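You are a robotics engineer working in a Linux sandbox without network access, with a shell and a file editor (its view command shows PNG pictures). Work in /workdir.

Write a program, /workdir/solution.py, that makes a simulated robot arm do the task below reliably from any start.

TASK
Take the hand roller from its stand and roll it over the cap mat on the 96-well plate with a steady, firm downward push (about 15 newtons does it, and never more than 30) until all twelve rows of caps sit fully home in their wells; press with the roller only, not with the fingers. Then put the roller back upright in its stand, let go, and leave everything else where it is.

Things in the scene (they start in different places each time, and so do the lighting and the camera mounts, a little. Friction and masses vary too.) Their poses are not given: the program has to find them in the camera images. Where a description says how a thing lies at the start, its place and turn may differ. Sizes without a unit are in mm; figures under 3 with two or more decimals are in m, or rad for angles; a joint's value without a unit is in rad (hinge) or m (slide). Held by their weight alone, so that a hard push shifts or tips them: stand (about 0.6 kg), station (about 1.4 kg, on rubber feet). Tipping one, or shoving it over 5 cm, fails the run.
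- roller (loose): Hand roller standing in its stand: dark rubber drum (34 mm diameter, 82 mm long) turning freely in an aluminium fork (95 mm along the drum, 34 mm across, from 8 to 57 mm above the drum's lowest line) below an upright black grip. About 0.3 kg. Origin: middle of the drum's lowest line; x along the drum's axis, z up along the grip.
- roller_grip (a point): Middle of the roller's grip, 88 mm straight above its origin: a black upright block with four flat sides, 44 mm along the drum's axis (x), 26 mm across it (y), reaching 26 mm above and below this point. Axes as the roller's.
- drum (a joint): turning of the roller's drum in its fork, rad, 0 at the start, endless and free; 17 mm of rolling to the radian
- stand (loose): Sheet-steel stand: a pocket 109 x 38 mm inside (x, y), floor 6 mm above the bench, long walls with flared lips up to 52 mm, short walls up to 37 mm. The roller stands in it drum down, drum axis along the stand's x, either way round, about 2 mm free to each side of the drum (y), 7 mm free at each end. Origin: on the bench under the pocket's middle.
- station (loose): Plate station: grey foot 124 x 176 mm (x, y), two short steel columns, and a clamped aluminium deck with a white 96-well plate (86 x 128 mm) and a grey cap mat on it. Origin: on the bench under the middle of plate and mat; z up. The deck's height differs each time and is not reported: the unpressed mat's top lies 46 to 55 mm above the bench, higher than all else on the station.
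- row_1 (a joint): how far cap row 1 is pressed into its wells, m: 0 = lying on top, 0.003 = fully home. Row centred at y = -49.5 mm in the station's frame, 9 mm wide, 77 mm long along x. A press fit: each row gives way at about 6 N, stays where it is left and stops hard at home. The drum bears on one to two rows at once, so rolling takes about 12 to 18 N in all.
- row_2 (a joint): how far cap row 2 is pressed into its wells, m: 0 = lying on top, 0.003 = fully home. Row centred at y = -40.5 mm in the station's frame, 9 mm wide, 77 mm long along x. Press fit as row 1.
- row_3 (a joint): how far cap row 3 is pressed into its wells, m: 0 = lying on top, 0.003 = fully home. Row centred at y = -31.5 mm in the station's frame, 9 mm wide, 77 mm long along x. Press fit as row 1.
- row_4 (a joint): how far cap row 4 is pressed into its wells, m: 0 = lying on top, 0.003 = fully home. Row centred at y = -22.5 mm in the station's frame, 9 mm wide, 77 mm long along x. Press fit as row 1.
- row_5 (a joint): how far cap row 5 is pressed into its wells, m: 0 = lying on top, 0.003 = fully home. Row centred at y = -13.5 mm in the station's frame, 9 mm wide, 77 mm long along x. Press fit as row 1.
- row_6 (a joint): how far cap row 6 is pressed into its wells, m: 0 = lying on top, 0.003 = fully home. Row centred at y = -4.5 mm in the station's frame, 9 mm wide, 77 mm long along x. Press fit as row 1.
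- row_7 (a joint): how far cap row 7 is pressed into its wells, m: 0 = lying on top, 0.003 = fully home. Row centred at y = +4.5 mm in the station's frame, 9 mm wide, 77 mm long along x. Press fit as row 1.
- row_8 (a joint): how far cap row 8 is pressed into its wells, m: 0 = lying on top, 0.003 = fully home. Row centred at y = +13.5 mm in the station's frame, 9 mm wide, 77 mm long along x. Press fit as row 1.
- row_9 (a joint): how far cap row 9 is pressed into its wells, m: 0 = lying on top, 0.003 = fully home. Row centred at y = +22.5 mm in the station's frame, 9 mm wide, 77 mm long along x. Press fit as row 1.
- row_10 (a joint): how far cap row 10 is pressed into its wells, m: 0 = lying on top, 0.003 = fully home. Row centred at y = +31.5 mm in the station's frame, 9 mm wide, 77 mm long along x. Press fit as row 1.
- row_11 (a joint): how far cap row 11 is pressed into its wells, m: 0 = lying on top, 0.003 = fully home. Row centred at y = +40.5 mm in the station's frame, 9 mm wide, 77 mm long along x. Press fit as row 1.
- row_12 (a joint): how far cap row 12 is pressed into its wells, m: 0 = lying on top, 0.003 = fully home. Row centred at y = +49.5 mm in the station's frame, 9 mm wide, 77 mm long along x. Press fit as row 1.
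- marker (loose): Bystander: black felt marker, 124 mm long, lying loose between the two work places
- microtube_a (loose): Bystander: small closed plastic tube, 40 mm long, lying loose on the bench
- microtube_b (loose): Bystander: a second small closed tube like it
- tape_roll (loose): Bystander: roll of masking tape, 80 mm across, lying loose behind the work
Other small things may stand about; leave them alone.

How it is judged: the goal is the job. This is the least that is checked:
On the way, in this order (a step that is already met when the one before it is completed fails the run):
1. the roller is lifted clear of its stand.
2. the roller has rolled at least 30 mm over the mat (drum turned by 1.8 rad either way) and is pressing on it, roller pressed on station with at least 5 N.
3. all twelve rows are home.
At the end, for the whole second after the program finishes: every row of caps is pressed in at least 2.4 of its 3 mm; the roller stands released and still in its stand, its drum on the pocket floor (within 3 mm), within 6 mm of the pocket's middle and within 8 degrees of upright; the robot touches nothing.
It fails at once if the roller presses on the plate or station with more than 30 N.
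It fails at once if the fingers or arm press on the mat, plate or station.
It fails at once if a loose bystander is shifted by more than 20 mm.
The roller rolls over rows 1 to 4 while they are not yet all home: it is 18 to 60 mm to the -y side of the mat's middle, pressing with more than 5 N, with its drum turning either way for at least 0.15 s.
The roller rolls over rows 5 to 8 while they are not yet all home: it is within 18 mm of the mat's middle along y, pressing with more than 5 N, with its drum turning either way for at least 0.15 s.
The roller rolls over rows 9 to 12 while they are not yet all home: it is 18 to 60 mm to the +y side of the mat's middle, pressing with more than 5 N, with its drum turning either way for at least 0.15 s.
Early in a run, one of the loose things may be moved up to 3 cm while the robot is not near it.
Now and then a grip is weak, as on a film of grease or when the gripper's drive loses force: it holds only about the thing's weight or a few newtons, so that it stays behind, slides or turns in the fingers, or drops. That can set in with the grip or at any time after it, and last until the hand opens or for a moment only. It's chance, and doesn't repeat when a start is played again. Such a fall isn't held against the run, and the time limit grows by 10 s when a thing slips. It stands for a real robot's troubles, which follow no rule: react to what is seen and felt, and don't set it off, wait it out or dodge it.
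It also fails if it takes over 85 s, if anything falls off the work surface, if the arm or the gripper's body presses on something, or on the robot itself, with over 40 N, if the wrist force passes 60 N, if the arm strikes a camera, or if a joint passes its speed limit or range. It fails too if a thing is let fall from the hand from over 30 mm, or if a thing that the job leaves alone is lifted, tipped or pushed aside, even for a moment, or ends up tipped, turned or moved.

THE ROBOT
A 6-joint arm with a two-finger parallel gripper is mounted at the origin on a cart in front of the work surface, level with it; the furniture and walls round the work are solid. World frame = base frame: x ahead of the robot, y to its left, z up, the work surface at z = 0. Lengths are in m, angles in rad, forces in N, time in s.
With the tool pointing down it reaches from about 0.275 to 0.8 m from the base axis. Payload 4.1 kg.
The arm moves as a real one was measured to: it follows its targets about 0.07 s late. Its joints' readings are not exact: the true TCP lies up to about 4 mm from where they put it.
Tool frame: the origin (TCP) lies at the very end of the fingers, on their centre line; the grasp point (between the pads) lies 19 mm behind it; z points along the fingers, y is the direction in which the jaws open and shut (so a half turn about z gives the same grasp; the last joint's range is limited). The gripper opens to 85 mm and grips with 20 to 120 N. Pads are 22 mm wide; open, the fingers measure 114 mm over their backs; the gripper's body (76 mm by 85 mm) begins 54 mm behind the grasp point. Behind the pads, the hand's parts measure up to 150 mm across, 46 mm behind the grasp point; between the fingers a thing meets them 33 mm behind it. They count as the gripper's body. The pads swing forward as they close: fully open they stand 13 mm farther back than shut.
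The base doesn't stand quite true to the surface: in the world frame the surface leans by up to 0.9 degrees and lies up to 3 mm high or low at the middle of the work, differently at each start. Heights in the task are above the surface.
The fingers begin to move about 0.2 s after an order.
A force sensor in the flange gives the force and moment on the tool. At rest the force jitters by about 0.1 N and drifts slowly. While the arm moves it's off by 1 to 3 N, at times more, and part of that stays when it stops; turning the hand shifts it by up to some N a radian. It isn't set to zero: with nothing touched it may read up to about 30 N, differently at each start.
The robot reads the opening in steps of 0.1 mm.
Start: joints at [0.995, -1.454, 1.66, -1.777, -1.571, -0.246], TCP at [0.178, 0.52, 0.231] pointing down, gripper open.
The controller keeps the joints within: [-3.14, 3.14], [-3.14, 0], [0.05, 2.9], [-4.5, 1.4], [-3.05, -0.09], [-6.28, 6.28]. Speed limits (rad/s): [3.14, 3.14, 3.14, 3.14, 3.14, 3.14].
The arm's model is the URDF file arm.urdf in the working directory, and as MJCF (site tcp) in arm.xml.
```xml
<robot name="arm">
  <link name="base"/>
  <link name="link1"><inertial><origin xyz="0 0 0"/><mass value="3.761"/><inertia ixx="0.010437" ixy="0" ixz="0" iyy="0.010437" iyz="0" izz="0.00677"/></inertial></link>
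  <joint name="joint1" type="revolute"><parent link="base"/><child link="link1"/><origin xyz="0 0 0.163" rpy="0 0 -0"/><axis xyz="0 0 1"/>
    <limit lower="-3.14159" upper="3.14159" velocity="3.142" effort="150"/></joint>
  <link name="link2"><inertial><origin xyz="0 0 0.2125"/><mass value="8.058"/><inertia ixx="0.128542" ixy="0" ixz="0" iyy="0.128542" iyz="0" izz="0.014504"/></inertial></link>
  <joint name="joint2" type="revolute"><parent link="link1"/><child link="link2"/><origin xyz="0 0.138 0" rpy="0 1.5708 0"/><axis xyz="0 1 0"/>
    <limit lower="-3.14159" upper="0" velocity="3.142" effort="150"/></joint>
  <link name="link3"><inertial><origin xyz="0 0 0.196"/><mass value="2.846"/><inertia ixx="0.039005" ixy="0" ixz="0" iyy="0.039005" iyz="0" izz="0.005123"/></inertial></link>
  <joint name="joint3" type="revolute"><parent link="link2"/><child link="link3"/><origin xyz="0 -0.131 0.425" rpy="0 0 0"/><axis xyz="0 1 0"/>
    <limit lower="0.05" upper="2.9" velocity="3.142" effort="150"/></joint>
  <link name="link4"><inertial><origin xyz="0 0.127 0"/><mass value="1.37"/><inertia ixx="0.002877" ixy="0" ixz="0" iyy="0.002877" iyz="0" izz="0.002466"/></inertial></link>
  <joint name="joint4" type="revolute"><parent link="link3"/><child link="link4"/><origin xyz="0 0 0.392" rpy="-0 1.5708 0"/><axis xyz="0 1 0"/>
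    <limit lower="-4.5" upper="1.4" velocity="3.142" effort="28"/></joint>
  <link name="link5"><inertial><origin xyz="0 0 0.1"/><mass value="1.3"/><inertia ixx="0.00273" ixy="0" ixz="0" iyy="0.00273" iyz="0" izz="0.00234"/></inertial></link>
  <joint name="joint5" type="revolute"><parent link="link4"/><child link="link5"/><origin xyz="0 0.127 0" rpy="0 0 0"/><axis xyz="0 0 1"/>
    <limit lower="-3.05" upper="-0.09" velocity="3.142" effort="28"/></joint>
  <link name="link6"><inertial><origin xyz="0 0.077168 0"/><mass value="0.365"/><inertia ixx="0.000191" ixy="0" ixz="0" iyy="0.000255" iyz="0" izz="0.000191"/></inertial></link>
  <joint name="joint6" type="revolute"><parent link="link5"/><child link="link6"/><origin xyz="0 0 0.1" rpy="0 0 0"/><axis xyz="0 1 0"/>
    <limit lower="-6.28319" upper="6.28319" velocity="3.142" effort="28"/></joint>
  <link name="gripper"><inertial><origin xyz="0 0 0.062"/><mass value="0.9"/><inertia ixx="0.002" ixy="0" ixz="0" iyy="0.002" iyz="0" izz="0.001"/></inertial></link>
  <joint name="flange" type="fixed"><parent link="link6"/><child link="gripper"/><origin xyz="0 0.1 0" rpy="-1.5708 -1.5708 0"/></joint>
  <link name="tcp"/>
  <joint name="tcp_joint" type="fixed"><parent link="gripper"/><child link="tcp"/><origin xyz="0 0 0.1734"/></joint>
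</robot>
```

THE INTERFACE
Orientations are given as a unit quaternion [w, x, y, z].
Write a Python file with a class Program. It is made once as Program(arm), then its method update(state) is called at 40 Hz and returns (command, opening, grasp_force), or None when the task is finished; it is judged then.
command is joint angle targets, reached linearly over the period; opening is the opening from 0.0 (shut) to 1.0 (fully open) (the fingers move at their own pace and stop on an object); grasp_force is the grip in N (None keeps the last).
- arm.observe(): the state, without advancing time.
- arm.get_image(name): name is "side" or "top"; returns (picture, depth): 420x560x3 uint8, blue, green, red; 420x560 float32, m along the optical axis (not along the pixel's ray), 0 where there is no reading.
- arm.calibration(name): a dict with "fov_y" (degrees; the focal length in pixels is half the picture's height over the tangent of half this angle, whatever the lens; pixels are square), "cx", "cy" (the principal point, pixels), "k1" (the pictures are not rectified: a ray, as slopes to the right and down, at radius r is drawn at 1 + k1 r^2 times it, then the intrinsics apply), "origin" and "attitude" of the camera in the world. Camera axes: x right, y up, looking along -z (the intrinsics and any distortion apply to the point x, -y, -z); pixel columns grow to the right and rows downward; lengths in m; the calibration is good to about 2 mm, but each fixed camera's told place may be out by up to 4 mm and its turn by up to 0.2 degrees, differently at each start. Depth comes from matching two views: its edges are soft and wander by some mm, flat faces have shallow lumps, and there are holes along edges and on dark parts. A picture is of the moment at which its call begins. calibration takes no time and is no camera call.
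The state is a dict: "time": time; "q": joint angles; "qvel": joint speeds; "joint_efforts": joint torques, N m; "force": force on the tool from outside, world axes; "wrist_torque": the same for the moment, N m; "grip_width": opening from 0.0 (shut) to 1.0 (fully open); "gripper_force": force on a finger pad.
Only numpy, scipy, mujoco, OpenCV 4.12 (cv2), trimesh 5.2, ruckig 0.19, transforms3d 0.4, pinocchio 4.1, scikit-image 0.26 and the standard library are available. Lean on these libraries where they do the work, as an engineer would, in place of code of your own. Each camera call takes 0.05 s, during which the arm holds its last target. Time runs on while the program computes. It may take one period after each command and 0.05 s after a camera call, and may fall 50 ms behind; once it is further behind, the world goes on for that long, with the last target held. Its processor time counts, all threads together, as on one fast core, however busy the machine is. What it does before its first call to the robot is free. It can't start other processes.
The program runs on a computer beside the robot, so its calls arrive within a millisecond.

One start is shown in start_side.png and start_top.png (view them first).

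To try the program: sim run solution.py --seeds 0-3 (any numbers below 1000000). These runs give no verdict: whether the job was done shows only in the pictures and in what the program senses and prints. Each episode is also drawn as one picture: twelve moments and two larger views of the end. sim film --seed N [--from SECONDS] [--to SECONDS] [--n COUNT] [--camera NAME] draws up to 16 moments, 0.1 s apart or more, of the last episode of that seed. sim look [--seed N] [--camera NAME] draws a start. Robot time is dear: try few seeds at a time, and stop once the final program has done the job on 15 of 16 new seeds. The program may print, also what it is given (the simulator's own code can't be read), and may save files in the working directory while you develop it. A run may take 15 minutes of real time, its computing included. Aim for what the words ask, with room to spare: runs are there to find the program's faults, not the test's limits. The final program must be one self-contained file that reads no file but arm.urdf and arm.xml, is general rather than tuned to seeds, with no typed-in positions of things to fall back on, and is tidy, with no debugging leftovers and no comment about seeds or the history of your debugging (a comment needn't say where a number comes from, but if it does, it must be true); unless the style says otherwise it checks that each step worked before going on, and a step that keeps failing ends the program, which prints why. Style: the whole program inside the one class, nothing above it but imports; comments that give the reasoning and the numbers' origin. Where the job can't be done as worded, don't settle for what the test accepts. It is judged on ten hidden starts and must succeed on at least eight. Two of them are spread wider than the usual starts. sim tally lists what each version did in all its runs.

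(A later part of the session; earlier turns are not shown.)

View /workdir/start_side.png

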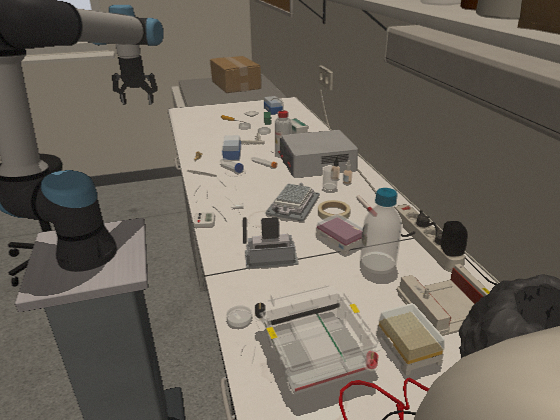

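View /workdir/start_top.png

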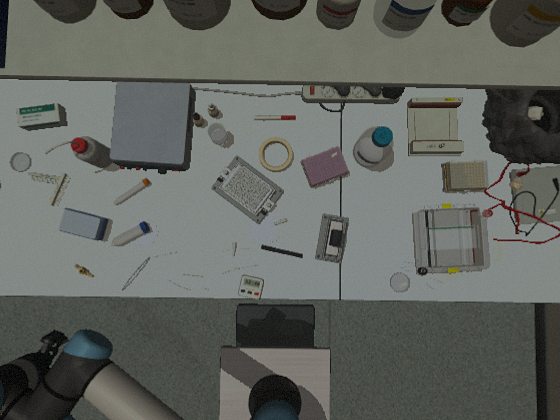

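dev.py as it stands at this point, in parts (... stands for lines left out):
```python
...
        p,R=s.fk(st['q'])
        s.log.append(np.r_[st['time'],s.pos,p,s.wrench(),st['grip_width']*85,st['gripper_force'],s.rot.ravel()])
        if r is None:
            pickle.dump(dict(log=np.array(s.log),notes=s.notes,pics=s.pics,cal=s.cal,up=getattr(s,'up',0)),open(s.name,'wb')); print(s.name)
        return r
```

```bash
cd /workdir; python3 - <<'E'
s=open('solution.py').read()
a=s.index('    def move(self');b=s.index('    def rise(')
s=s[:a]+'''    def path(self, start, goal):
        """Pose as a function of progress (0 to 1). It swings round the base, where a straight
        line might cut inside the arm's reach."""
        ends = np.array([[np.hypot(*p[:2]), np.arctan2(p[1], p[0]), p[2]] for p in (start[0], goal[0])])
        turn = Rotation.from_matrix(goal[1] @ start[1].T).as_rotvec()

        def pose(s):
            radius, bearing, z = ends[0] + s * (ends[1] - ends[0])
            return (np.array([radius * np.cos(bearing), radius * np.sin(bearing), z]),
                    Rotation.from_rotvec(s * turn).as_matrix() @ start[1])
        return pose

    def trace(self, path, q):
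        """Joint angles at eleven points along a path."""
        joints = [q]
        for s in np.linspace(0.1, 1.0, 10):
            joints.append(self.ik(*path(s), joints[-1]))
        return np.array(joints)

    def move(self, pos, rot=None, speed=0.5, accel=1.5):
        """Minimum-jerk move; 1.875 and 5.77 are that profile's peak speed and acceleration."""
        path = self.path((self.pos, self.rot), (pos, self.rot if rot is None else rot))
        length = np.linalg.norm(pos - self.pos)
        sweep = 10 * np.abs(np.diff(self.trace(path, self.q), axis=0)).max()
        # Joints are kept to 2 of their 3.14 rad/s, and to 6 rad/s^2.
        seconds = max(1.875 * max(length / speed, sweep / 2.0), np.sqrt(5.77 * max(length / accel, sweep / 6.0)))
        for t in np.linspace(0.0, 1.0, int(seconds / self.DT) + 2)[1:]:
            self.pos, self.rot = path(t ** 3 * (10 - 15 * t + 6 * t * t))
            yield

'''+s[b:]
open('solution.py','w').write(s)
s=open('dev.py').read().replace("cal=s.cal,","cal=s.cals,poses=s.poses,").replace("outer=s","outer=s;s.cals={n:arm.calibration(n) for n in('top','side')}")
open('dev.py','w').write(s)
E
cat > drop.py <<'E'
import sys,os; sys.path.insert(0,'/workdir')
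import numpy as np, dev
class Program(dev.Program):
    """Development only: lets go once, part of the way through a carry."""
    dropped=None
    def update(s,st):
        r=super().update(st)
        if r is None: return r
        if not hasattr(s,'frac'):
            s.frac=np.random.default_rng(int(abs(s.poses['stand'][0])*1e2)).uniform(.12,.75); s.back=False
        if s.dropped is None and 'station' in s.poses and 0.02<s.width()<0.03 and s.height()>0.15:
            a,b=s.poses['stand'][:2],s.poses['station'][:2]
            if (s.tcp()[:2]-a)@(b-a)/((b-a)@(b-a))>s.frac: s.dropped=st['time']; s.say('DEV DROP %.2f'%s.frac)
        if s.dropped is not None and st['time']<s.dropped+.35: return r[0],0.40,r[2]
        return r
E
time sim run drop.py --seeds 6-9
```

```text
seed 6: ran (13.9 s, 1.68 s of it while the program computed)
  peaks (forces smoothed over 0.04 s; joint_speed as a share of its limit): {'wrist_N': 14.68, 'joint_speed': 0.45}
  printed:
      0.0 s  stand [ 0.4947  0.2959 -0.1499] 0.73 guess [-0.3 -4.1  0.4]
      1.9 s  station [ 0.4448 -0.1279 -0.2863] 0.59 guess [-2.2  1.1  1.6]
      1.9 s  stand [ 0.4947  0.2958 -0.15  ] 0.73 guess [-0.3 -4.2 -0. ]
      1.9 s  grip [-0.1 -0.7] 0.92
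      3.9 s  confirm stand 0.93 [0. 0.]
      5.3 s  station [ 0.4684 -0.1305 -0.2845] 0.59 guess [-2.6 -1.5  0.1]
      8.1 s  roller gripped, -0.1 mm from where it was seen
      9.6 s  DEV DROP 0.35
     10.8 s  the roller has left the fingers: looking again
     11.9 s  station [ 0.4683 -0.1307 -0.287 ] 0.54 guess [ 0.3  4.3 -0.1]
     11.9 s  stand [ 0.4947  0.2957 -0.1507] 0.70 guess [ 2.7 -7.3 -0. ]
     11.9 s  stopped: the roller is not in its stand
    /workdir/logs/353837.pkl
seed 7: ran (15.02 s, 1.49 s of it while the program computed)
  peaks (forces smoothed over 0.04 s; joint_speed as a share of its limit): {'wrist_N': 15.34, 'joint_speed': 0.57}
  printed:
      0.0 s  stand [ 0.4812 -0.2818  0.2932] 0.85 guess [ 1.2  3.2 -1.2]
      2.8 s  station [ 0.5437  0.1269 -0.3352] 0.73 guess [-2.3 -5.1 -1.2]
      2.8 s  stand [ 0.4811 -0.2818  0.2926] 0.85 guess [-1.9  3.2 -0. ]
      2.8 s  grip [ 0.1 -0.3] 0.94
      4.8 s  confirm stand 0.93 [0. 0.]
      6.2 s  station [ 0.5298  0.1192 -0.3374] 0.74 guess [-1.2 -3.8 -0.1]
      9.1 s  roller gripped, +0.1 mm from where it was seen
     10.5 s  DEV DROP 0.36
     11.6 s  the roller has left the fingers: looking again
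     13.3 s  station [ 0.5291  0.1199 -0.3488] 0.73 guess [-1.9 -3.1 -0.7]
     13.3 s  stand [ 0.4811 -0.2818  0.2925] 0.83 guess [-4.9  3.2 -0. ]
     13.3 s  stopped: the roller is not in its stand
    /workdir/logs/a28527.pkl
seed 8: ran (13.71 s, 1.81 s of it while the program computed)
  peaks (forces smoothed over 0.04 s; joint_speed as a share of its limit): {'wrist_N': 14.37, 'joint_speed': 0.48}
  printed:
      0.0 s  stand [ 0.5196  0.2381 -0.1157] 0.77 guess [-2.4 -1.9  2.4]
      2.1 s  station [ 0.5011 -0.0939  0.1344] 0.67 guess [-2.9  2.1 -1.3]
      2.1 s  stand [ 0.5196  0.2381 -0.1155] 0.77 guess [-2.4 -4.9  0. ]
      2.1 s  grip [ 0.1 -0.7] 0.95
      4.2 s  confirm stand 0.94 [0. 0.]
      5.6 s  station [ 0.5013 -0.0942  0.1371] 0.65 guess [-2.7  1.8  0.2]
      8.4 s  roller gripped, -0.1 mm from where it was seen
     10.0 s  DEV DROP 0.71
     10.7 s  the roller has left the fingers: looking again
     11.8 s  station [ 0.5011 -0.0938  0.135 ] 0.67 guess [-2.9  2.2 -0.1]
     11.8 s  stand [ 0.5196  0.2381 -0.1153] 0.77 guess [-8.4 -1.9  0. ]
     11.8 s  stopped: the roller is not in its stand
    /workdir/logs/9dc7c3.pkl
seed 9: ran (17.87 s, 1.77 s of it while the program computed)
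  peaks (forces smoothed over 0.04 s; joint_speed as a share of its limit): {'wrist_N': 14.51, 'joint_speed': 0.57}
  printed:
      0.0 s  stand [ 0.4599 -0.1871  0.3749] 0.74 guess [-2.1 -1.1 -5.5]
      2.8 s  station [0.4855 0.1578 0.2744] 0.74 guess [-0.5  1.8 -2.3]
      2.8 s  stand [ 0.4599 -0.1871  0.3747] 0.74 guess [-2.1  1.9 -0. ]
      2.8 s  grip [ 0.9 -0.5] 0.92
      4.8 s  confirm stand 0.95 [0. 0.]
      6.2 s  station [0.4855 0.1578 0.2738] 0.74 guess [-0.5  1.8 -0. ]
      9.2 s  the grip slides under load: taking hold again
     12.7 s  roller gripped, +0.2 mm from where it was seen
     14.1 s  DEV DROP 0.48
     15.0 s  the roller has left the fingers: looking again
     16.2 s  station [0.4858 0.1578 0.274 ] 0.73 guess [ 2.8 -1.2  0. ]
     16.2 s  stand [ 0.4598 -0.1869  0.3697] 0.75 guess [ 0.8  5.1 -0.3]
     16.2 s  stopped: the roller is not in its stand
    /workdir/logs/d5113f.pkl
seed 6 drawn, picture: /workdir/pics/film_32_6.png
seed 7 drawn, picture: /workdir/pics/film_32_7.png
seed 8 drawn, picture: /workdir/pics/film_32_8.png
seed 9 drawn, picture: /workdir/pics/film_32_9.png
4 run

real	2m11.535s
user	0m0.039s
sys	0m0.008s
```

```bash
cd /workdir; cat > v4.py <<'E'
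from common import *
import sys
rows=[]
for f in sys.argv[1:]:
    d=pickle.load(open(f'logs/{f}.pkl','rb'))
    t=[p for p in d['pics'] if p[1]=='top'][-1][2]; s=[p for p in d['pics'] if p[1]=='side'][-1][2]
    P=cloud(d['cal']['top'],t[1]);c=cv2.applyColorMap((np.clip((P[...,2]+.01)/.12,0,1)*255).astype('u1'),cv2.COLORMAP_TURBO);c[t[1]==0]=0
    rows.append(np.hstack([cv2.resize(x,(630,390),interpolation=cv2.INTER_CUBIC) for x in (t[0][150:300,160:402],c[150:300,160:402],s[0][150:300,160:402])]))
cv2.imwrite('pics/v4.png',np.vstack(rows))
E
python3 v4.py 353837 a28527 9dc7c3 d5113f; python3 plot.py logs/d5113f.pkl 5 15
```

View /workdir/pics/v4.png

View /workdir/pics/plot.png

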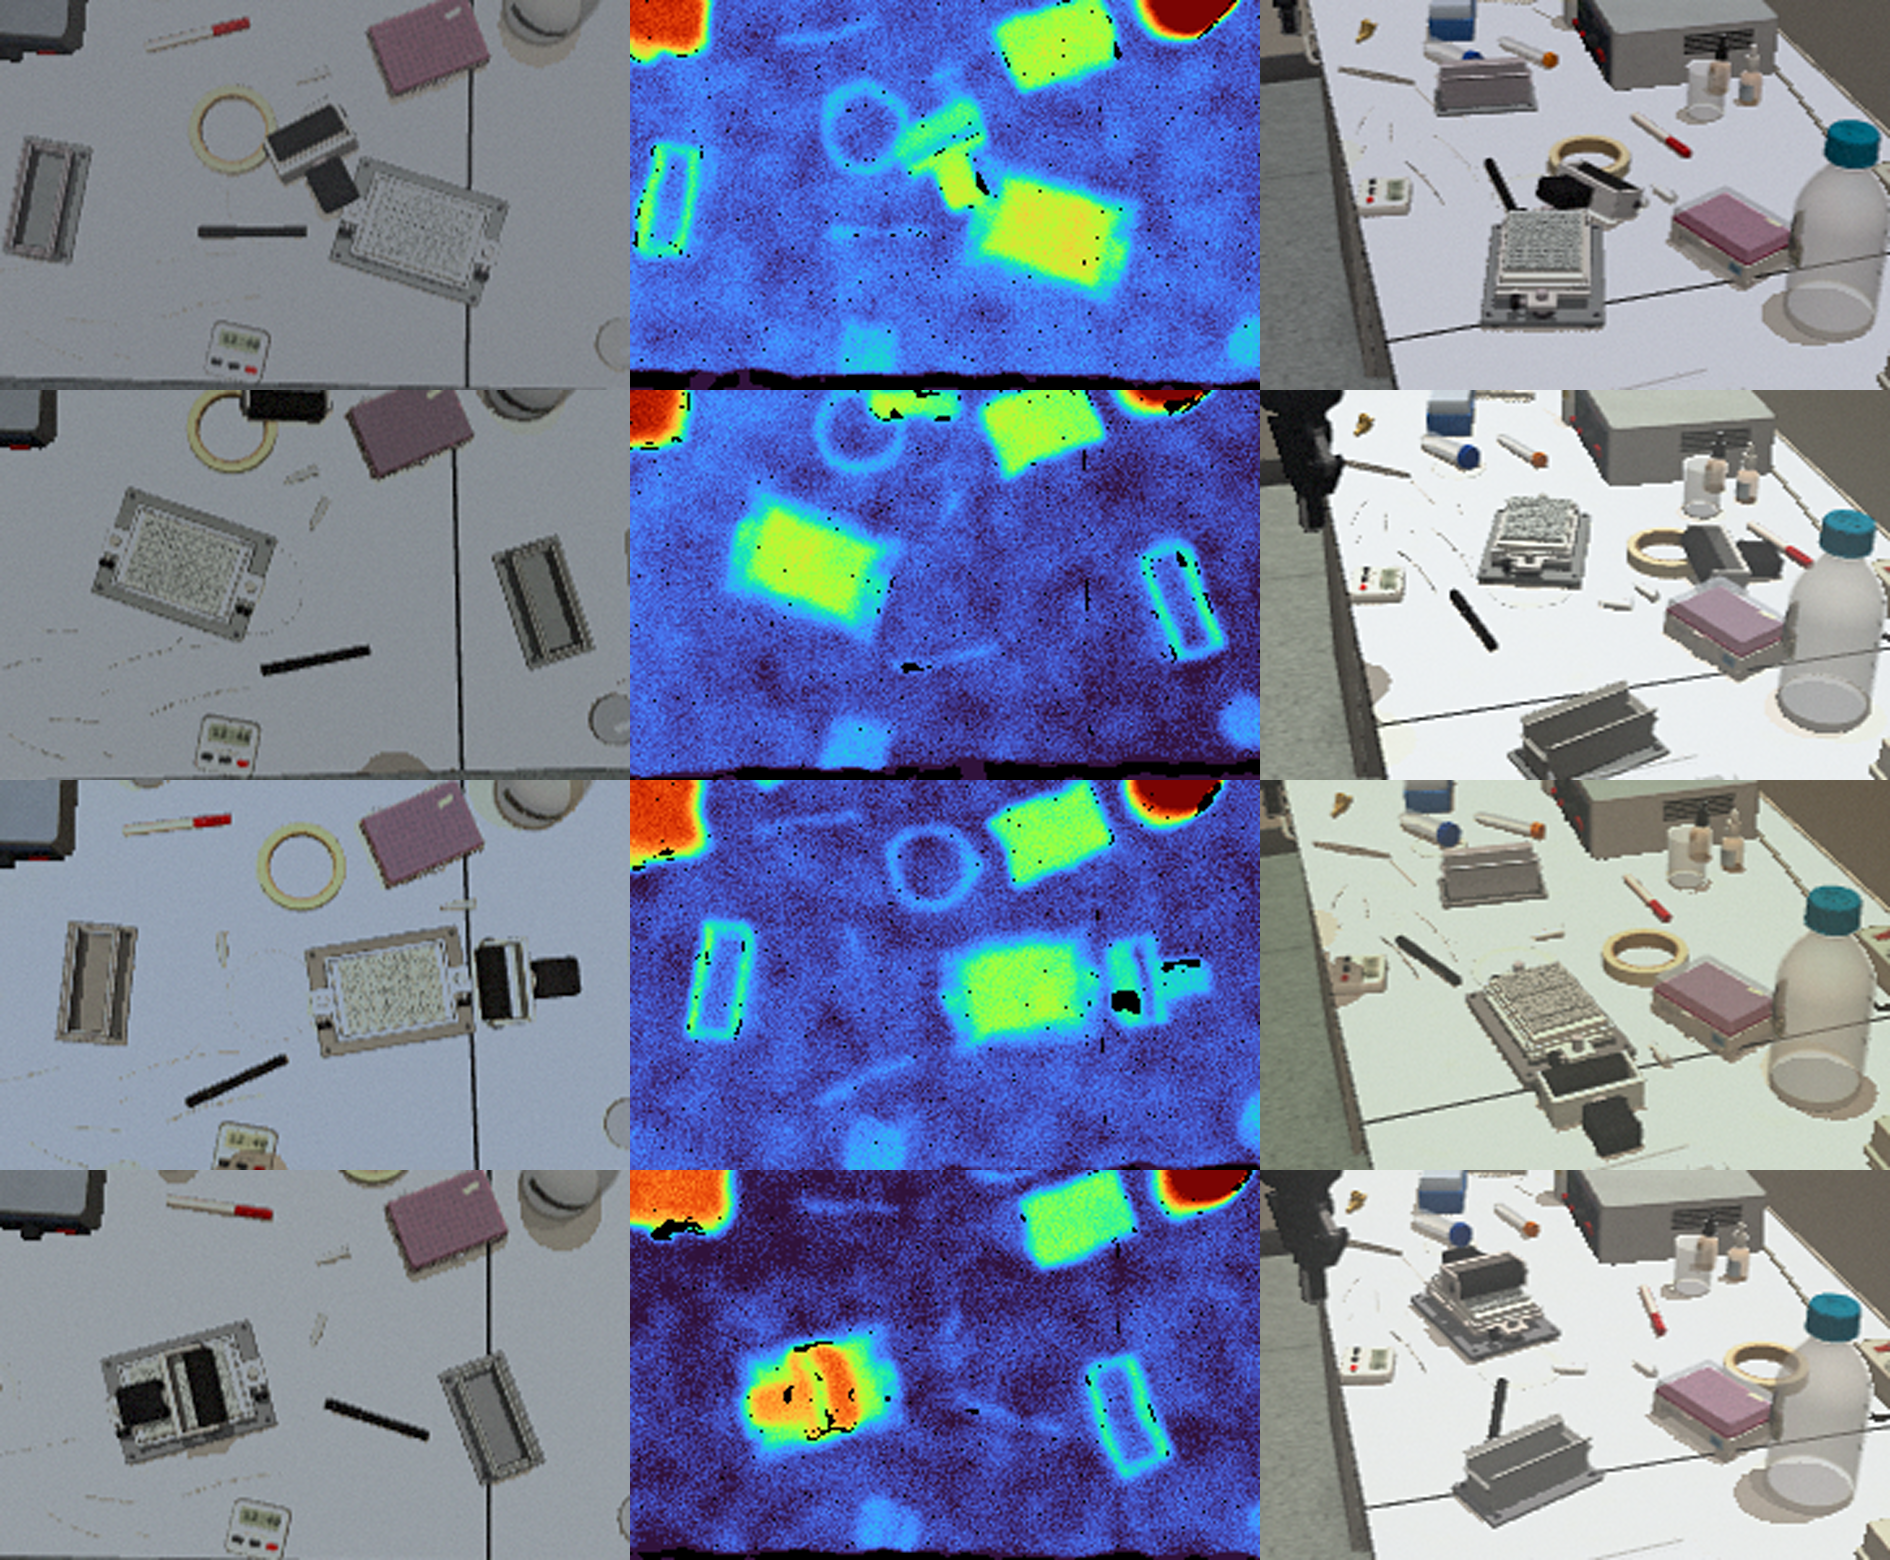

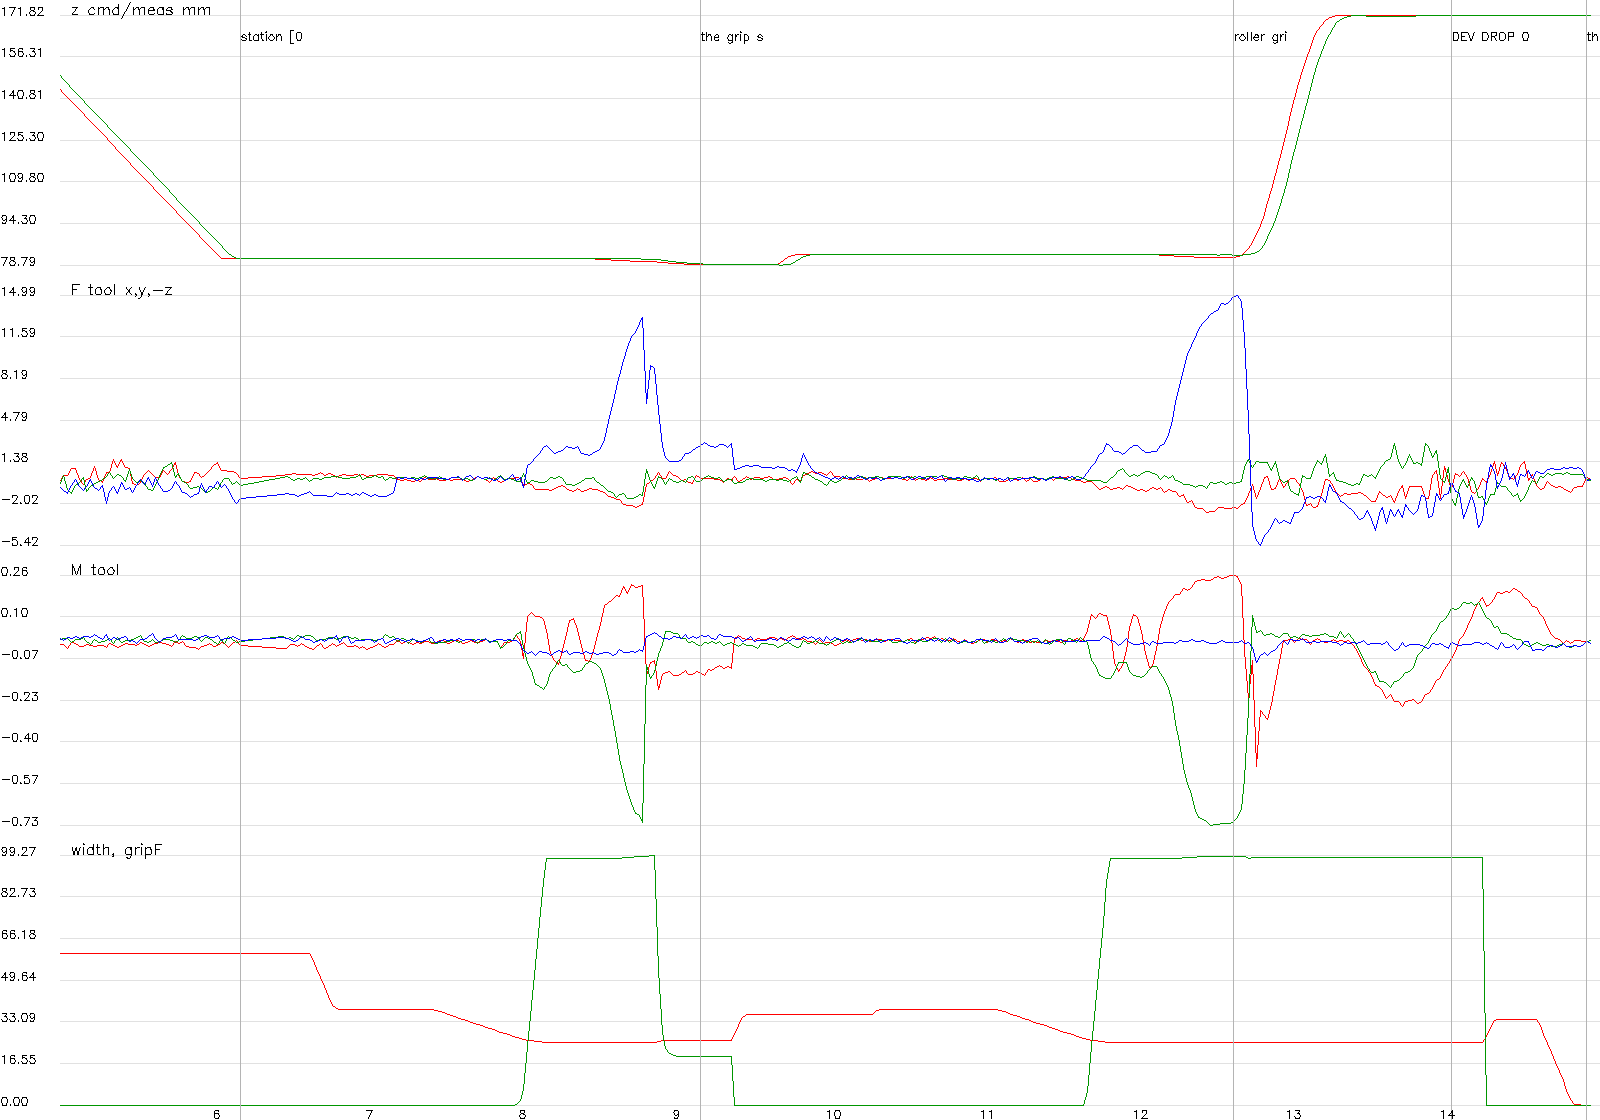

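```bash
cd /workdir; python3 - <<'E'
s=open('solution.py').read()
def rep(a,b,new):
    global s
    i=s.index(a);j=s.index(b,i) if b else len(s); s=s[:i]+new+s[j:]
def sub(a,b):
    global s
    assert s.count(a)==1,(a,s.count(a)); s=s.replace(a,b)
sub("from scipy.spatial.transform","from scipy.spatial import cKDTree\nfrom scipy.spatial.transform")
sub("    LEVER = 0.1734 + HOLD   # from the flange's sensor to the drum\n","    FLANGE = 0.1734         # from the force sensor to the TCP (arm.xml)\n")
rep("    SHAPES = {","    def __init__",'''    STATION = [(0.063, 0.089, 0.010), (0.020, 0.086, 0.030), (0.045, 0.066, 0.048)]
    EMPTY_STAND = [(0.0685, 0.0395, 0.005), (0.057, 0.027, 0.040), (0.050, 0.015, 0.008)]
    FULL_STAND = EMPTY_STAND[:2] + [(0.048, 0.017, 0.060), (0.022, 0.013, 0.115)]
    SHAPES = {"station": [STATION], "stand": [FULL_STAND, EMPTY_STAND]}

''')
rep("        self.up = np.array([0.0","    def update",'''        self.drum = np.array([0.0, 0.0, self.HOLD])     # the held drum in the tool's frame
        self.pad_force = 0.0                # of the present grip when it was fresh
        self.poses = {}                     # name -> (x, y, yaw), as the top camera has it
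        self.offset = np.zeros(3)           # from the camera's idea of a place to the arm's
        self.clear_map = None               # height map from before any fall
        self.sealed = False
        self.script = self.job()

''')
rep("    def job(self)","    def land(self)",'''    def job(self):
        self.level()
        self.look(1)
        self.poses["stand"] = self.match(self.FULL_STAND)
        for _ in range(8):
            try:
                yield from self.survey()
                if not self.holding():
                    grip = self.grip_in_stand()
                    if grip is None:
                        yield from self.rescue()
                        continue
                    if self.sealed and self.is_seated(grip):
                        self.say("done: mat sealed, roller standing in its stand")
                        return
                    self.clear_map = self.grid
                    yield from self.pick(grip)
                if not self.sealed:
                    yield from self.seal()
                yield from self.put_back()
            except self.Retry as why:
                self.say(f"{why}: looking again")
        raise self.Stop("too many attempts have failed")

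    def survey(self):
        """Draw the hand in towards the base, where it hides nothing, and look with both cameras."""
        yield from self.rise(self.CARRY + self.HOLD)
        bearing = self.poses["stand"][:2] / np.linalg.norm(self.poses["stand"][:2])
        # 0.29 m is just outside the arm's inner reach of 0.275.
        yield from self.move(np.r_[0.29 * bearing, 0.20], self.facing(self.frame(self.poses["stand"])[1]), speed=0.7)
        self.look(2)
        side = self.side_view()
        self.locate("station")
        self.locate("stand")
        self.reference = side, dict(self.poses)

    def pick(self, grip):
        """Take the roller from its stand; `grip` is where the grip was seen in the stand's frame."""
        origin, axes = self.frame(self.poses["stand"])
        origin = origin + axes[:, 0] * grip[0]
        self.gap = 0.060    # 17 mm to spare on either side of the grip
        yield from self.move(origin + self.up * 0.150, self.facing(axes))
        yield from self.tare()
        self.confirm("stand")
        if (yield from self.descend(self.FLOOR + self.HOLD, 0.06, force=6.0)):
            raise self.Retry("the fingers met something on the way to the grip")
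        if not self.sealed:
            # The last chance of a clear view of the station before the hand is over it.
            self.look(2)
            self.locate("station")
        yield from self.clamp()
        # Centring on the grip has shown how far camera and arm disagree across the drum.
        self.offset = axes[:, 1] * ((self.pos - origin) @ axes[:, 1])
        for _ in range(3):
            # Try the working push on the pocket floor, where a weak grip can do no harm.
            if (yield from self.press(give=0.0)):
                yield from self.lift(self.FLOOR)
                self.say("roller lifted")
                return
            yield from self.regrip(self.FLOOR)
        raise self.Stop("no grip that carries the push")

    def lift(self, support):
        """Raise the roller to carrying height. If the grip gives out, set it straight back down."""
        for _ in range(3):
            for _ in self.rise(self.CARRY + self.HOLD):
                if self.weakened():
                    break
                yield
            else:
                return
            yield from self.descend(support + self.HOLD, 0.03, force=5.0)
            yield from self.regrip(support)
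        raise self.Stop("no grip that carries the roller")

    def carry_to(self, name):
        origin, axes = self.frame(self.poses[name])
        yield from self.move(origin + self.offset + self.up * (self.CARRY + self.HOLD), self.facing(axes))
        yield from self.tare()
        self.check_held()
        self.confirm(name)

    def seal(self):
        yield from self.carry_to("station")
        middle, along = self.pos, self.rot[:, 1]
        for _ in range(4):
            if (yield from self.land()) and (yield from self.roll(middle, along)):
                self.sealed = True
                yield from self.lift(self.mat_top - 0.002)
                return
            yield from self.unload()
            yield from self.move(self.pos + along * ((middle - self.pos) @ along), speed=0.08)
            yield from self.regrip(self.mat_top - 0.002)
            yield from self.rise(self.mat_top + self.HOLD + 0.003)
            yield from self.tare()
        raise self.Stop("the roller keeps sliding in the fingers")

''')
sub('''            self.check_held()
            raise self.Stop("no mat where it was seen")''','''            raise self.Retry("no mat where it was seen")''')
sub('raise self.Stop("the length rolled','raise self.Retry("the length rolled')
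sub('''        # From this end the arm hides the stand least.
        self.locate("stand", *self.top_view())
''','')
sub("            result = yield from self.stroke(middle, way, self.MAT_END - 0.004)","            # Far enough to be on the last row, whose inner edge is 9 mm from the end.\n            result = yield from self.stroke(middle, way, self.MAT_END - 0.005)")
rep("    def put_back(self)","    def open(self",'''    def put_back(self):
        yield from self.carry_to("stand")
        for _ in range(3):
            if (yield from self.insert(self.FLOOR + self.HOLD, 0.008)):
                yield from self.open(0.060)
                return
            # Stopped short with no wall in the way: the roller has slid down in the fingers.
            yield from self.regrip(self.FLOOR)
            yield from self.rise(self.FLOOR + self.HOLD + 0.010)
            yield from self.tare()
        raise self.Stop("the roller will not go into its stand")

    def insert(self, seat, margin):
        """Lower the roller into the pocket. True if it lands within `margin` of TCP height `seat`."""
        for _ in range(5):
            touched = yield from self.descend(seat + margin + 0.002, 0.035, force=5.0, comply=True)
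            touched = touched or (yield from self.descend(seat - margin - 0.007, 0.010, comply=True))
            short, side = self.height() - seat, self.side_force()
            if short < margin or np.linalg.norm(side) < 1.0:
                break
            # Caught on a lip, whose slope points the way in.
            yield from self.move(self.pos + 0.003 * (self.up + side / np.linalg.norm(side)))
            yield from self.wait(0.1)
        self.say(f"in the stand, {1000 * short:+.1f} mm from the height expected")
        yield from self.unload()
        return touched and short < margin

    # ------------------------------------------------------------------ a fallen roller

    def rescue(self):
        """Stand a fallen roller in its pocket again. Its grip lies flat, so the hand takes it
        across the 44 mm width, leaning one way to pick it up and the other way to set it down."""
        lying = self.find_fallen()
        self.say(f"the roller lies at {lying[0].round(3)}")
        take, between, place, self.drum = self.plan_rescue(*lying)
        self.gap = 0.070    # 13 mm to spare on either side
        yield from self.move(np.r_[take[0][:2], 0.20], take[1])
        yield from self.move(take[0] + self.up * 0.045)
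        yield from self.tare()
        yield from self.descend(self.height(take[0]), 0.03)
        if self.height() > self.height(take[0]) + 0.008:
            raise self.Retry("the fingers met something on the way to the fallen roller")
        # The pads swing forward as they close: keep them off whatever they may have touched.
        yield from self.rise(self.height() + 0.004 * (self.push() > 2.5))
        for self.gap in np.r_[np.linspace(0.070, 0.038, 24), np.zeros(16)]:
            yield
        if abs(self.width() - 0.044) > 0.007:
            yield from self.open(0.070)
            raise self.Retry("the fingers did not close flat on the fallen roller")
        yield from self.rise(0.20)
        self.check_held()
        yield from self.move(*between)
        yield from self.move(place[0] + self.up * 0.12, place[1])
        yield from self.move(place[0] + self.up * 0.065)    # drum 19 mm above the lips
        yield from self.tare()
        if not (yield from self.insert(self.height(place[0]), 0.014)):
            raise self.Stop("the fallen roller will not go into its stand")
        yield from self.open(0.070)
        yield from self.move(self.pos - self.rot[:, 2] * 0.05)

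    def plan_rescue(self, origin, axes):
        """Tool poses (take, between, place) that keep the arm clearest of everything seen, and
        the drum's place in the tool's frame."""
        # The arm itself, drawn in, is the only tall thing within 0.4 m of the base.
        cloud = np.r_[self.shoot("top", 1)[1], self.shoot("side", 1)[1]]
        scene = cKDTree(cloud[(np.hypot(*cloud[:, :2].T) > 0.40) | (cloud[:, 2] < 0.10)][::3])
        stand, stand_axes = self.frame(self.poses["stand"])
        pocket = stand + self.offset + self.up * self.FLOOR
        # Fingertips just above the grip's mid-plane and below its middle: the pads lie on the
        # grip and their lowest corner stays about 9 mm above its underside.
        tip = np.array([0.0, 0.002, 0.082])
        plans = []
        for lean in np.radians([45, 55, 35, 65]):   # between the tool's axis and the grip's
            z = np.array([0.0, -np.sin(lean), -np.cos(lean)])
            y = np.array([1.0, 0.0, 0.0]) * np.sign(axes[:, 0] @ self.rot[:, 1])
            hold = np.c_[np.cross(y, z), y, z]
            take = origin + axes @ tip, axes @ hold
            jaws = self.frame(np.r_[0.0, 0.0, np.arctan2(take[1][1, 1], take[1][0, 1])])[1][:, 0]
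            between = np.array([0.45, 0.0, 0.22]), np.c_[np.cross(self.up, jaws), jaws, -self.up]
            for upright in (stand_axes, stand_axes * [-1, -1, 1]):
                place = pocket + upright @ tip, upright @ hold
                room = self.room([take, between, place], scene)
                plans.append((min(room, 0.03), -len(plans), take, between, place, -tip @ hold))
        best = max(plans, key=lambda plan: plan[:2])
        self.say(f"plans {[round(p[0], 3) for p in plans]}")
        if best[0] < 0.0:
            raise self.Stop("the fallen roller lies where the hand cannot get at it")
        return best[2:]

    def room(self, poses, scene):
        """Least distance from hand and wrist to the scene in a series of poses; -1 if out of range."""
        # Balls (x, y, z, radius) in the tool's frame round the finger links, body and flange.
        hand = np.array([[0, 0.055, -0.065, 0.02], [0, -0.055, -0.065, 0.02], [0, 0, -0.10, 0.045],
                         [0, 0, -0.15, 0.045], [0, 0, -0.21, 0.045]])
        low, high = self.model.jnt_range.T
        least, start, q = np.inf, (self.pos, self.rot), self.q
        for pose in poses:
            joints = self.trace(self.path(start, pose), q)
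            start, q = pose, joints[-1]
            if (joints < low + 0.15).any() or (joints > high - 0.15).any() or np.abs(self.fk(q)[0] - pose[0]).max() > 1e-4:
                return -1.0
            wrist = [self.data.body(link).xpos for link in ("link4", "link5", "link6")]
            centres = np.r_[hand[:, :3] @ pose[1].T + pose[0], wrist]
            least = min(least, (scene.query(centres)[0] - np.r_[hand[:, 3], 0.075, 0.075, 0.075]).min())
        return least

    def find_fallen(self):
        """Origin and axes (y upwards) of the roller on its side: a dark T that wasn't there before."""
        if self.clear_map is None:
            raise self.Retry("no roller is seen in the stand")
        places = np.c_[np.indices(self.grid.shape).reshape(2, -1).T * self.CELL + self.AREA[0], self.grid.ravel()]
        shade = ndimage.map_coordinates(self.picture, self.project("top", places).T[::-1], order=1)
        # Drum and grip show at under half the bench's brightness.
        marks = ((shade.reshape(self.grid.shape) < 0.55) & (self.grid > self.clear_map + 0.012)).astype(np.float32)
        reach, found = 45, []
        a, b = np.mgrid[-reach:reach + 1, -reach:reach + 1] * self.CELL
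        for yaw in np.radians(np.arange(0, 360, 10)):
            x, z = np.abs(a * np.cos(yaw) + b * np.sin(yaw)), a * np.sin(yaw) - b * np.cos(yaw)
            dark = ((x < 0.041) & (z > 0) & (z < 0.034)) | ((x < 0.022) & (z > 0.062) & (z < 0.114))
            around = (x < 0.055) & (z > -0.012) & (z < 0.126)
            score = cv2.matchTemplate(np.pad(marks, reach), (2.0 * dark - around).astype(np.float32), cv2.TM_CCORR)
            cell = np.unravel_index(score.argmax(), score.shape)
            found.append((score[cell] / dark.sum(), *(self.AREA[0] + np.array(cell) * self.CELL), yaw))
        score, *guess = max(found)
        if score < 0.35:
            raise self.Retry("the roller is neither in its stand nor to be seen on its side")
        # It may be propped on something: fit a plane to the top of drum and grip, which lie
        # 17 and 13 mm above the roller's mid-plane.
        x, y = self.cells(np.array(guess))
        on_drum = (np.abs(x) < 0.030) & (np.abs(y + 0.017) < 0.006)
        on_top = on_drum | ((np.abs(x) < 0.013) & (np.abs(y + 0.088) < 0.016))
        middle = (self.grid - np.where(on_drum, 0.015, 0.013))[on_top]
        roll, pitch, height = np.linalg.lstsq(np.c_[x[on_top], y[on_top], np.ones(len(middle))], middle, rcond=None)[0]
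        tilt = Rotation.from_euler("xyz", [np.pi / 2 + np.arctan(pitch), -np.arctan(roll), 0.0]).as_matrix()
        rim = np.linspace(0, 2 * np.pi, 16, endpoint=False)
        drum = np.array([[end, 0.017 * np.cos(t), 0.017 * (1 + np.sin(t))] for end in (-0.041, 0.041) for t in rim])
        parts = [part @ tilt.T + [0, 0, height] for part in (drum, self.box(0.022, 0.013, 0.062, 0.114))]
        pose, contrast = self.outline(parts, np.array(guess))
        self.say(f"fallen {score:.2f} {contrast:.2f} {np.array([roll, pitch, height]).round(3)} {pose - guess}")
        if contrast < 0.35:
            raise self.Retry("the fallen roller cannot be made out")
        origin, axes = self.frame(pose)
        return origin + self.up * height, axes @ tilt

    # ------------------------------------------------------------------ hand and touch

    def width(self):
        return self.state["grip_width"] * self.STROKE

    def holding(self):
        """Shut on the grip's 26 mm side."""
        return self.gap == 0.0 and abs(self.width() - 0.026) < 0.007

    def check_held(self):
        if self.width() < 0.018:
            raise self.Retry("the roller has left the fingers")

    def weakened(self):
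        """In a sound grip the pad force stays within 2 % below its first value."""
        return self.state["gripper_force"] < 0.95 * self.pad_force

''')
rep("    def clamp(self)","    def wrench(self)",'''    def clamp(self):
        """Close slowly, giving way to whichever finger touches first, so the stand isn't shoved."""
        if self.gap > 0.036:
            yield from self.open(0.036)
        yield from self.tare()
        self.drum = np.array([0.0, 0.0, self.HOLD])
        for self.gap in np.r_[np.linspace(0.036, 0.020, 30), np.zeros(16)]:
            across = self.rot[:, 1]
            self.pos = self.pos + across * np.clip(0.004 * self.side_force() @ across, -0.012, 0.012) * self.DT
            yield
        if not self.holding():
            yield from self.open(0.060)
            raise self.Retry("the fingers did not close flat on the grip")
        self.pad_force = self.state["gripper_force"]

    def regrip(self, support):
        """Take a new grip on the roller where it stands. Fingers 5 mm clear keep it from toppling."""
        self.say("the grip has given way: taking hold again")
        yield from self.unload()
        yield from self.open(0.036)
        yield from self.rise(support + self.HOLD)
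        yield from self.tare()
        yield from self.descend(support + self.HOLD, 0.025)
        yield from self.clamp()

''')
sub('''        return np.cross(self.up, self.wrench()[3:]) / self.LEVER''','''        lever = self.rot @ (self.drum + [0.0, 0.0, self.FLANGE])
        return np.cross(self.up, self.wrench()[3:] - np.cross(lever, self.push() * self.up)) / -(lever @ self.up)''')
rep("    def descend(self","    # ------------------------------------------------------------------ arm",'''    def descend(self, height, speed, force=3.5, comply=False):
        """Lower the TCP to `height` above the bench. True if something is touched on the way.

        With `comply`, a sideways push on the drum beyond the noise slows the hand and steers it.
        """
        felt = 0
        while self.height(self.pos) > height:
            self.check_held()
            felt = felt + 1 if self.push() > force else 0
            if felt == 2:   # a single reading may be noise
                self.pos = self.pos + self.up * (self.height() - self.height(self.pos))
                return True
            side = self.side_force() if comply else np.zeros(3)
            side -= np.clip(side, -0.5, 0.5)
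            down = speed * max(1.0 - np.linalg.norm(side) / 2.0, 0.2)
            self.pos = self.pos + (np.clip(0.003 * side, -0.02, 0.02) - self.up * down) * self.DT
            yield
        return False

''')
rep("        keep = ((cloud","    def bench_plane",'''        return pictures.mean((0, 3), dtype=np.float32), cloud

    def on_bench(self, cloud):
        """The points over the working area, without the floor and the arm."""
        inside = ((cloud[:, :2] > self.AREA[0]) & (cloud[:, :2] < self.AREA[1])).all(1)
        return cloud[inside & (cloud[:, 2] > -0.04) & (cloud[:, 2] < 0.15)]

''')
sub('a grey picture and the depth points over the bench.','a grey picture and the depth points in the world.')
sub('''        slope = np.mean([self.bench_plane(self.shoot(camera, 1)[1])[:2] for camera in self.lenses], 0)''','''        slope = np.mean([self.bench_plane(self.on_bench(self.shoot(camera, 1)[1]))[:2] for camera in self.lenses], 0)''')
sub('''    def top_view(self, count=2):
        """Grey picture, scaled to the bench's brightness, and a map of heights above the bench."""
        picture, cloud = self.shoot("top", count)
''','''    def look(self, count):
        """From above: a grey picture, scaled to the bench's brightness, and a map of heights."""
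        picture, cloud = self.shoot("top", count)
        cloud = self.on_bench(cloud)
''')
sub("        return picture / np.median(picture[v, u]), grid[tuple(nearest)]","        self.picture, self.grid = picture / np.median(picture[v, u]), grid[tuple(nearest)]")
rep("    def locate(self","        reach = 40",'''    def locate(self, name):
        """Update a thing's pose from the last look: the best outline near any likely place."""
        last = self.poses.get(name)
        guesses = [self.match(blocks, last) for blocks in self.SHAPES[name]] + ([] if last is None else [last])
        half_x, half_y, top = self.SHAPES[name][0][0]
        base = self.box(half_x, half_y, 0.0, top)
        pose, contrast = max((self.outline([base], guess) for guess in guesses), key=lambda fit: fit[1])
        self.say(f"{name} {pose.round(4)} {contrast:.2f} guess {((pose - guesses) * [1000, 1000, 57]).round().tolist()}")
        if contrast < 0.35:     # true outlines score 0.5 to 0.9
            raise self.Retry(f"the {name} cannot be made out")
        self.poses[name] = pose
        if name == "station":
            x, y = self.cells(pose)
            self.mat_top = np.clip(np.median(self.grid[(np.abs(x) < 0.028) & (np.abs(y) < 0.044)]), 0.044, 0.055)

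    def match(self, blocks, last=None):
        """Rough pose of a block shape in the height map: anywhere, or near where it last was."""
''')
sub("        grid = np.pad(grid, reach)","        grid = np.pad(self.grid, reach)")
sub("def contrast(self, picture, points)","def contrast(self, points)")
sub("ndimage.map_coordinates(picture, np.r_[at + out, at - out].T[::-1], order=1).reshape(2, -1)","ndimage.map_coordinates(self.picture, np.r_[at + out, at - out].T[::-1], order=1).reshape(2, -1)")
sub('''    def outline(self, picture, corners, guess):
        """Fit a dark box's outline. Depth edges wander by some mm; those in the picture don't."""''','''    def outline(self, parts, guess):
        """Fit the outlines of dark convex parts. Depth edges wander; those in the picture don't."""''')
sub("-self.contrast(picture, corners @ axes.T + origin)","-sum(self.contrast(corners @ axes.T + origin) for corners in parts) / len(parts)")
sub("self.outline(self.picture, self.box(0.022, 0.0125, self.FLOOR + 0.062, self.FLOOR + 0.114), stand)","self.outline([self.box(0.022, 0.013, self.FLOOR + 0.062, self.FLOOR + 0.114)], stand)")
sub("half_x, half_y, _ = self.SHAPES[name][0]\n","half_x, half_y, _ = self.SHAPES[name][0][0]\n")
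open('solution.py','w').write(s)
E
cat > off.py <<'E'
import sys,time; from common import *; import solution
np.set_printoptions(precision=4,suppress=True,linewidth=200)
rows=[]
for f in sys.argv[1:]:
    d=pickle.load(open(f'logs/{f}.pkl','rb'))
    tops=[p[2] for p in d['pics'] if p[1]=='top'];sides=[p[2] for p in d['pics'] if p[1]=='side']
    class A:
        src={}
        def observe(_): return dict(q=[0.995,-1.454,1.66,-1.777,-1.571,-0.246],time=0)
        def calibration(_,n): return d['cal'][n]
        def get_image(_,n): return A.src[n]
    p=solution.Program(A());A.src=dict(top=tops[2],side=sides[1]);p.level();p.look(1);p.locate('stand');p.locate('station');p.clear_map=p.grid;p.reference=p.side_view(),dict(p.poses)
    A.src=dict(top=tops[-1],side=sides[-1]);p.look(1);t=time.time();p.locate('stand');p.locate('station');print(time.time()-t)
    p.confirm('stand')
    b=p.poses['stand'][:2];p.state=dict(time=0)
    for _ in p.move(np.r_[.29*b/np.linalg.norm(b),.2],p.facing(p.frame(p.poses['stand'])[1])): p.q=p.ik(p.pos,p.rot,p.q)
    t=time.time();o,R=p.find_fallen();print(o,time.time()-t)
    try: p.plan_rescue(o,R)
    except Exception as e: print(repr(e))
    print(time.time()-t);row=[]
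    for c in('top','side'):
        u,v=p.project(c,o[None]+R[:,2]*.05)[0].astype(int);im=cv2.resize(A.src[c][0][v-35:v+35,u-35:u+35],None,fx=6,fy=6,interpolation=cv2.INTER_CUBIC)
        for bx in(p.box(.022,.013,.062,.114),p.box(.0475,.017,.008,.057)):
            cv2.polylines(im,[cv2.convexHull(((p.project(c,bx@R.T+o)-[u-35,v-35]+.5)*6).astype('i4'))],True,(0,0,255))
        row.append(im)
    rows.append(np.vstack(row))
cv2.imwrite('pics/off.png',np.hstack(rows))
E
OMP_NUM_THREADS=1 python3 off.py 353837 a28527 9dc7c3 d5113f
```

View /workdir/pics/off.png

```text
  0.0 s  stand [ 0.4947  0.2958 -0.1498] 0.73 guess [[-0.0, -1.0, 0.0], [36.0, -124.0, 36.0]]
  0.0 s  station [ 0.4448 -0.1279 -0.2861] 0.59 guess [[-2.0, 1.0, 2.0]]
  0.0 s  stand [ 0.4946  0.2957 -0.1505] 0.70 guess [[12.0, -25.0, -18.0], [-0.0, -4.0, -0.0], [-0.0, -0.0, -0.0]]
  0.0 s  station [ 0.4683 -0.1307 -0.2865] 0.54 guess [[0.0, 1.0, -0.0], [24.0, -3.0, -0.0]]
0.9376318454742432
  0.0 s  confirm stand 0.76 [-0. -0.]
  0.0 s  fallen 0.77 0.87 [-0.053 -0.25   0.014] [ 0.0012 -0.0017 -0.0391]
[0.5924 0.0102 0.0137] 0.37520718574523926
  0.0 s  plans [np.float64(0.01), np.float64(0.01), np.float64(0.019), np.float64(0.019), np.float64(0.002), np.float64(0.002), np.float64(0.023), np.float64(0.023)]
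0.7080683708190918
  0.0 s  stand [ 0.4811 -0.2818  0.2926] 0.85 guess [[1.0, 3.0, -1.0], [25.0, -705.0, 79.0]]
  0.0 s  station [ 0.5437  0.1269 -0.3353] 0.73 guess [[-2.0, -5.0, -1.0]]
  0.0 s  stand [ 0.4811 -0.2818  0.2928] 0.83 guess [[-17.0, 18.0, -18.0], [-2.0, 3.0, 0.0], [-0.0, 0.0, 0.0]]
  0.0 s  station [ 0.5291  0.1198 -0.3485] 0.73 guess [[-2.0, -3.0, 5.0], [-15.0, -7.0, -1.0]]
1.021836757659912
  0.0 s  confirm stand 0.52 [0. 0.]
  0.0 s  fallen 0.70 0.79 [0.154 0.101 0.03 ] [-0.0008 -0.0001  0.0007]
[0.6889 0.0025 0.0315] 0.4222846031188965
  0.0 s  plans [-1.0, -1.0, -1.0, -1.0, -1.0, -1.0, -1.0, -1.0]
Stop('the fallen roller lies where the hand cannot get at it')
0.7152957916259766
  0.0 s  stand [ 0.5196  0.2381 -0.1155] 0.77 guess [[-2.0, -2.0, 2.0], [31.0, -197.0, 56.0]]
  0.0 s  station [ 0.5012 -0.0939  0.1343] 0.67 guess [[-3.0, -1.0, -1.0]]
  0.0 s  stand [ 0.5196  0.2381 -0.1155] 0.77 guess [[-29.0, -17.0, 18.0], [-2.0, -2.0, 6.0], [0.0, 0.0, 0.0]]
  0.0 s  station [ 0.5011 -0.0938  0.1352] 0.67 guess [[-3.0, 2.0, 0.0], [-0.0, 0.0, 0.0]]
0.964531421661377
  0.0 s  confirm stand 0.68 [0. 0.]
  0.0 s  fallen 0.76 0.93 [-0.033  0.074  0.019] [-0.0039 -0.0027  0.0577]
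[ 0.5062 -0.1947  0.0192] 0.446791410446167
  0.0 s  plans [np.float64(-0.004), np.float64(-0.004), np.float64(0.012), np.float64(0.012), np.float64(-0.021), np.float64(-0.021), np.float64(0.029), np.float64(0.029)]
0.8149118423461914
  0.0 s  stand [ 0.4599 -0.1871  0.3747] 0.74 guess [[-5.0, -1.0, 3.0], [-2.0, -613.0, 66.0]]
  0.0 s  station [0.4856 0.1578 0.2742] 0.74 guess [[-3.0, 2.0, -2.0]]
  0.0 s  stand [ 0.4598 -0.1869  0.3697] 0.75 guess [[-8.0, 26.0, 12.0], [-2.0, 2.0, -0.0], [-0.0, 0.0, -0.0]]
  0.0 s  station [0.4858 0.1579 0.2739] 0.73 guess [[3.0, -1.0, -0.0], [0.0, 0.0, -0.0]]
0.9353604316711426
  0.0 s  confirm stand 0.50 [0.1 0. ]
  0.0 s  fallen 0.56 0.87 [-0.009  0.075  0.074] [-0.0072 -0.0016 -0.0904]
[0.4945 0.1156 0.0736] 0.37447071075439453
  0.0 s  plans [np.float64(0.003), np.float64(0.003), np.float64(-0.028), np.float64(-0.028), np.float64(-0.022), np.float64(-0.022), np.float64(-0.045), np.float64(-0.045)]
0.7185304164886475
```

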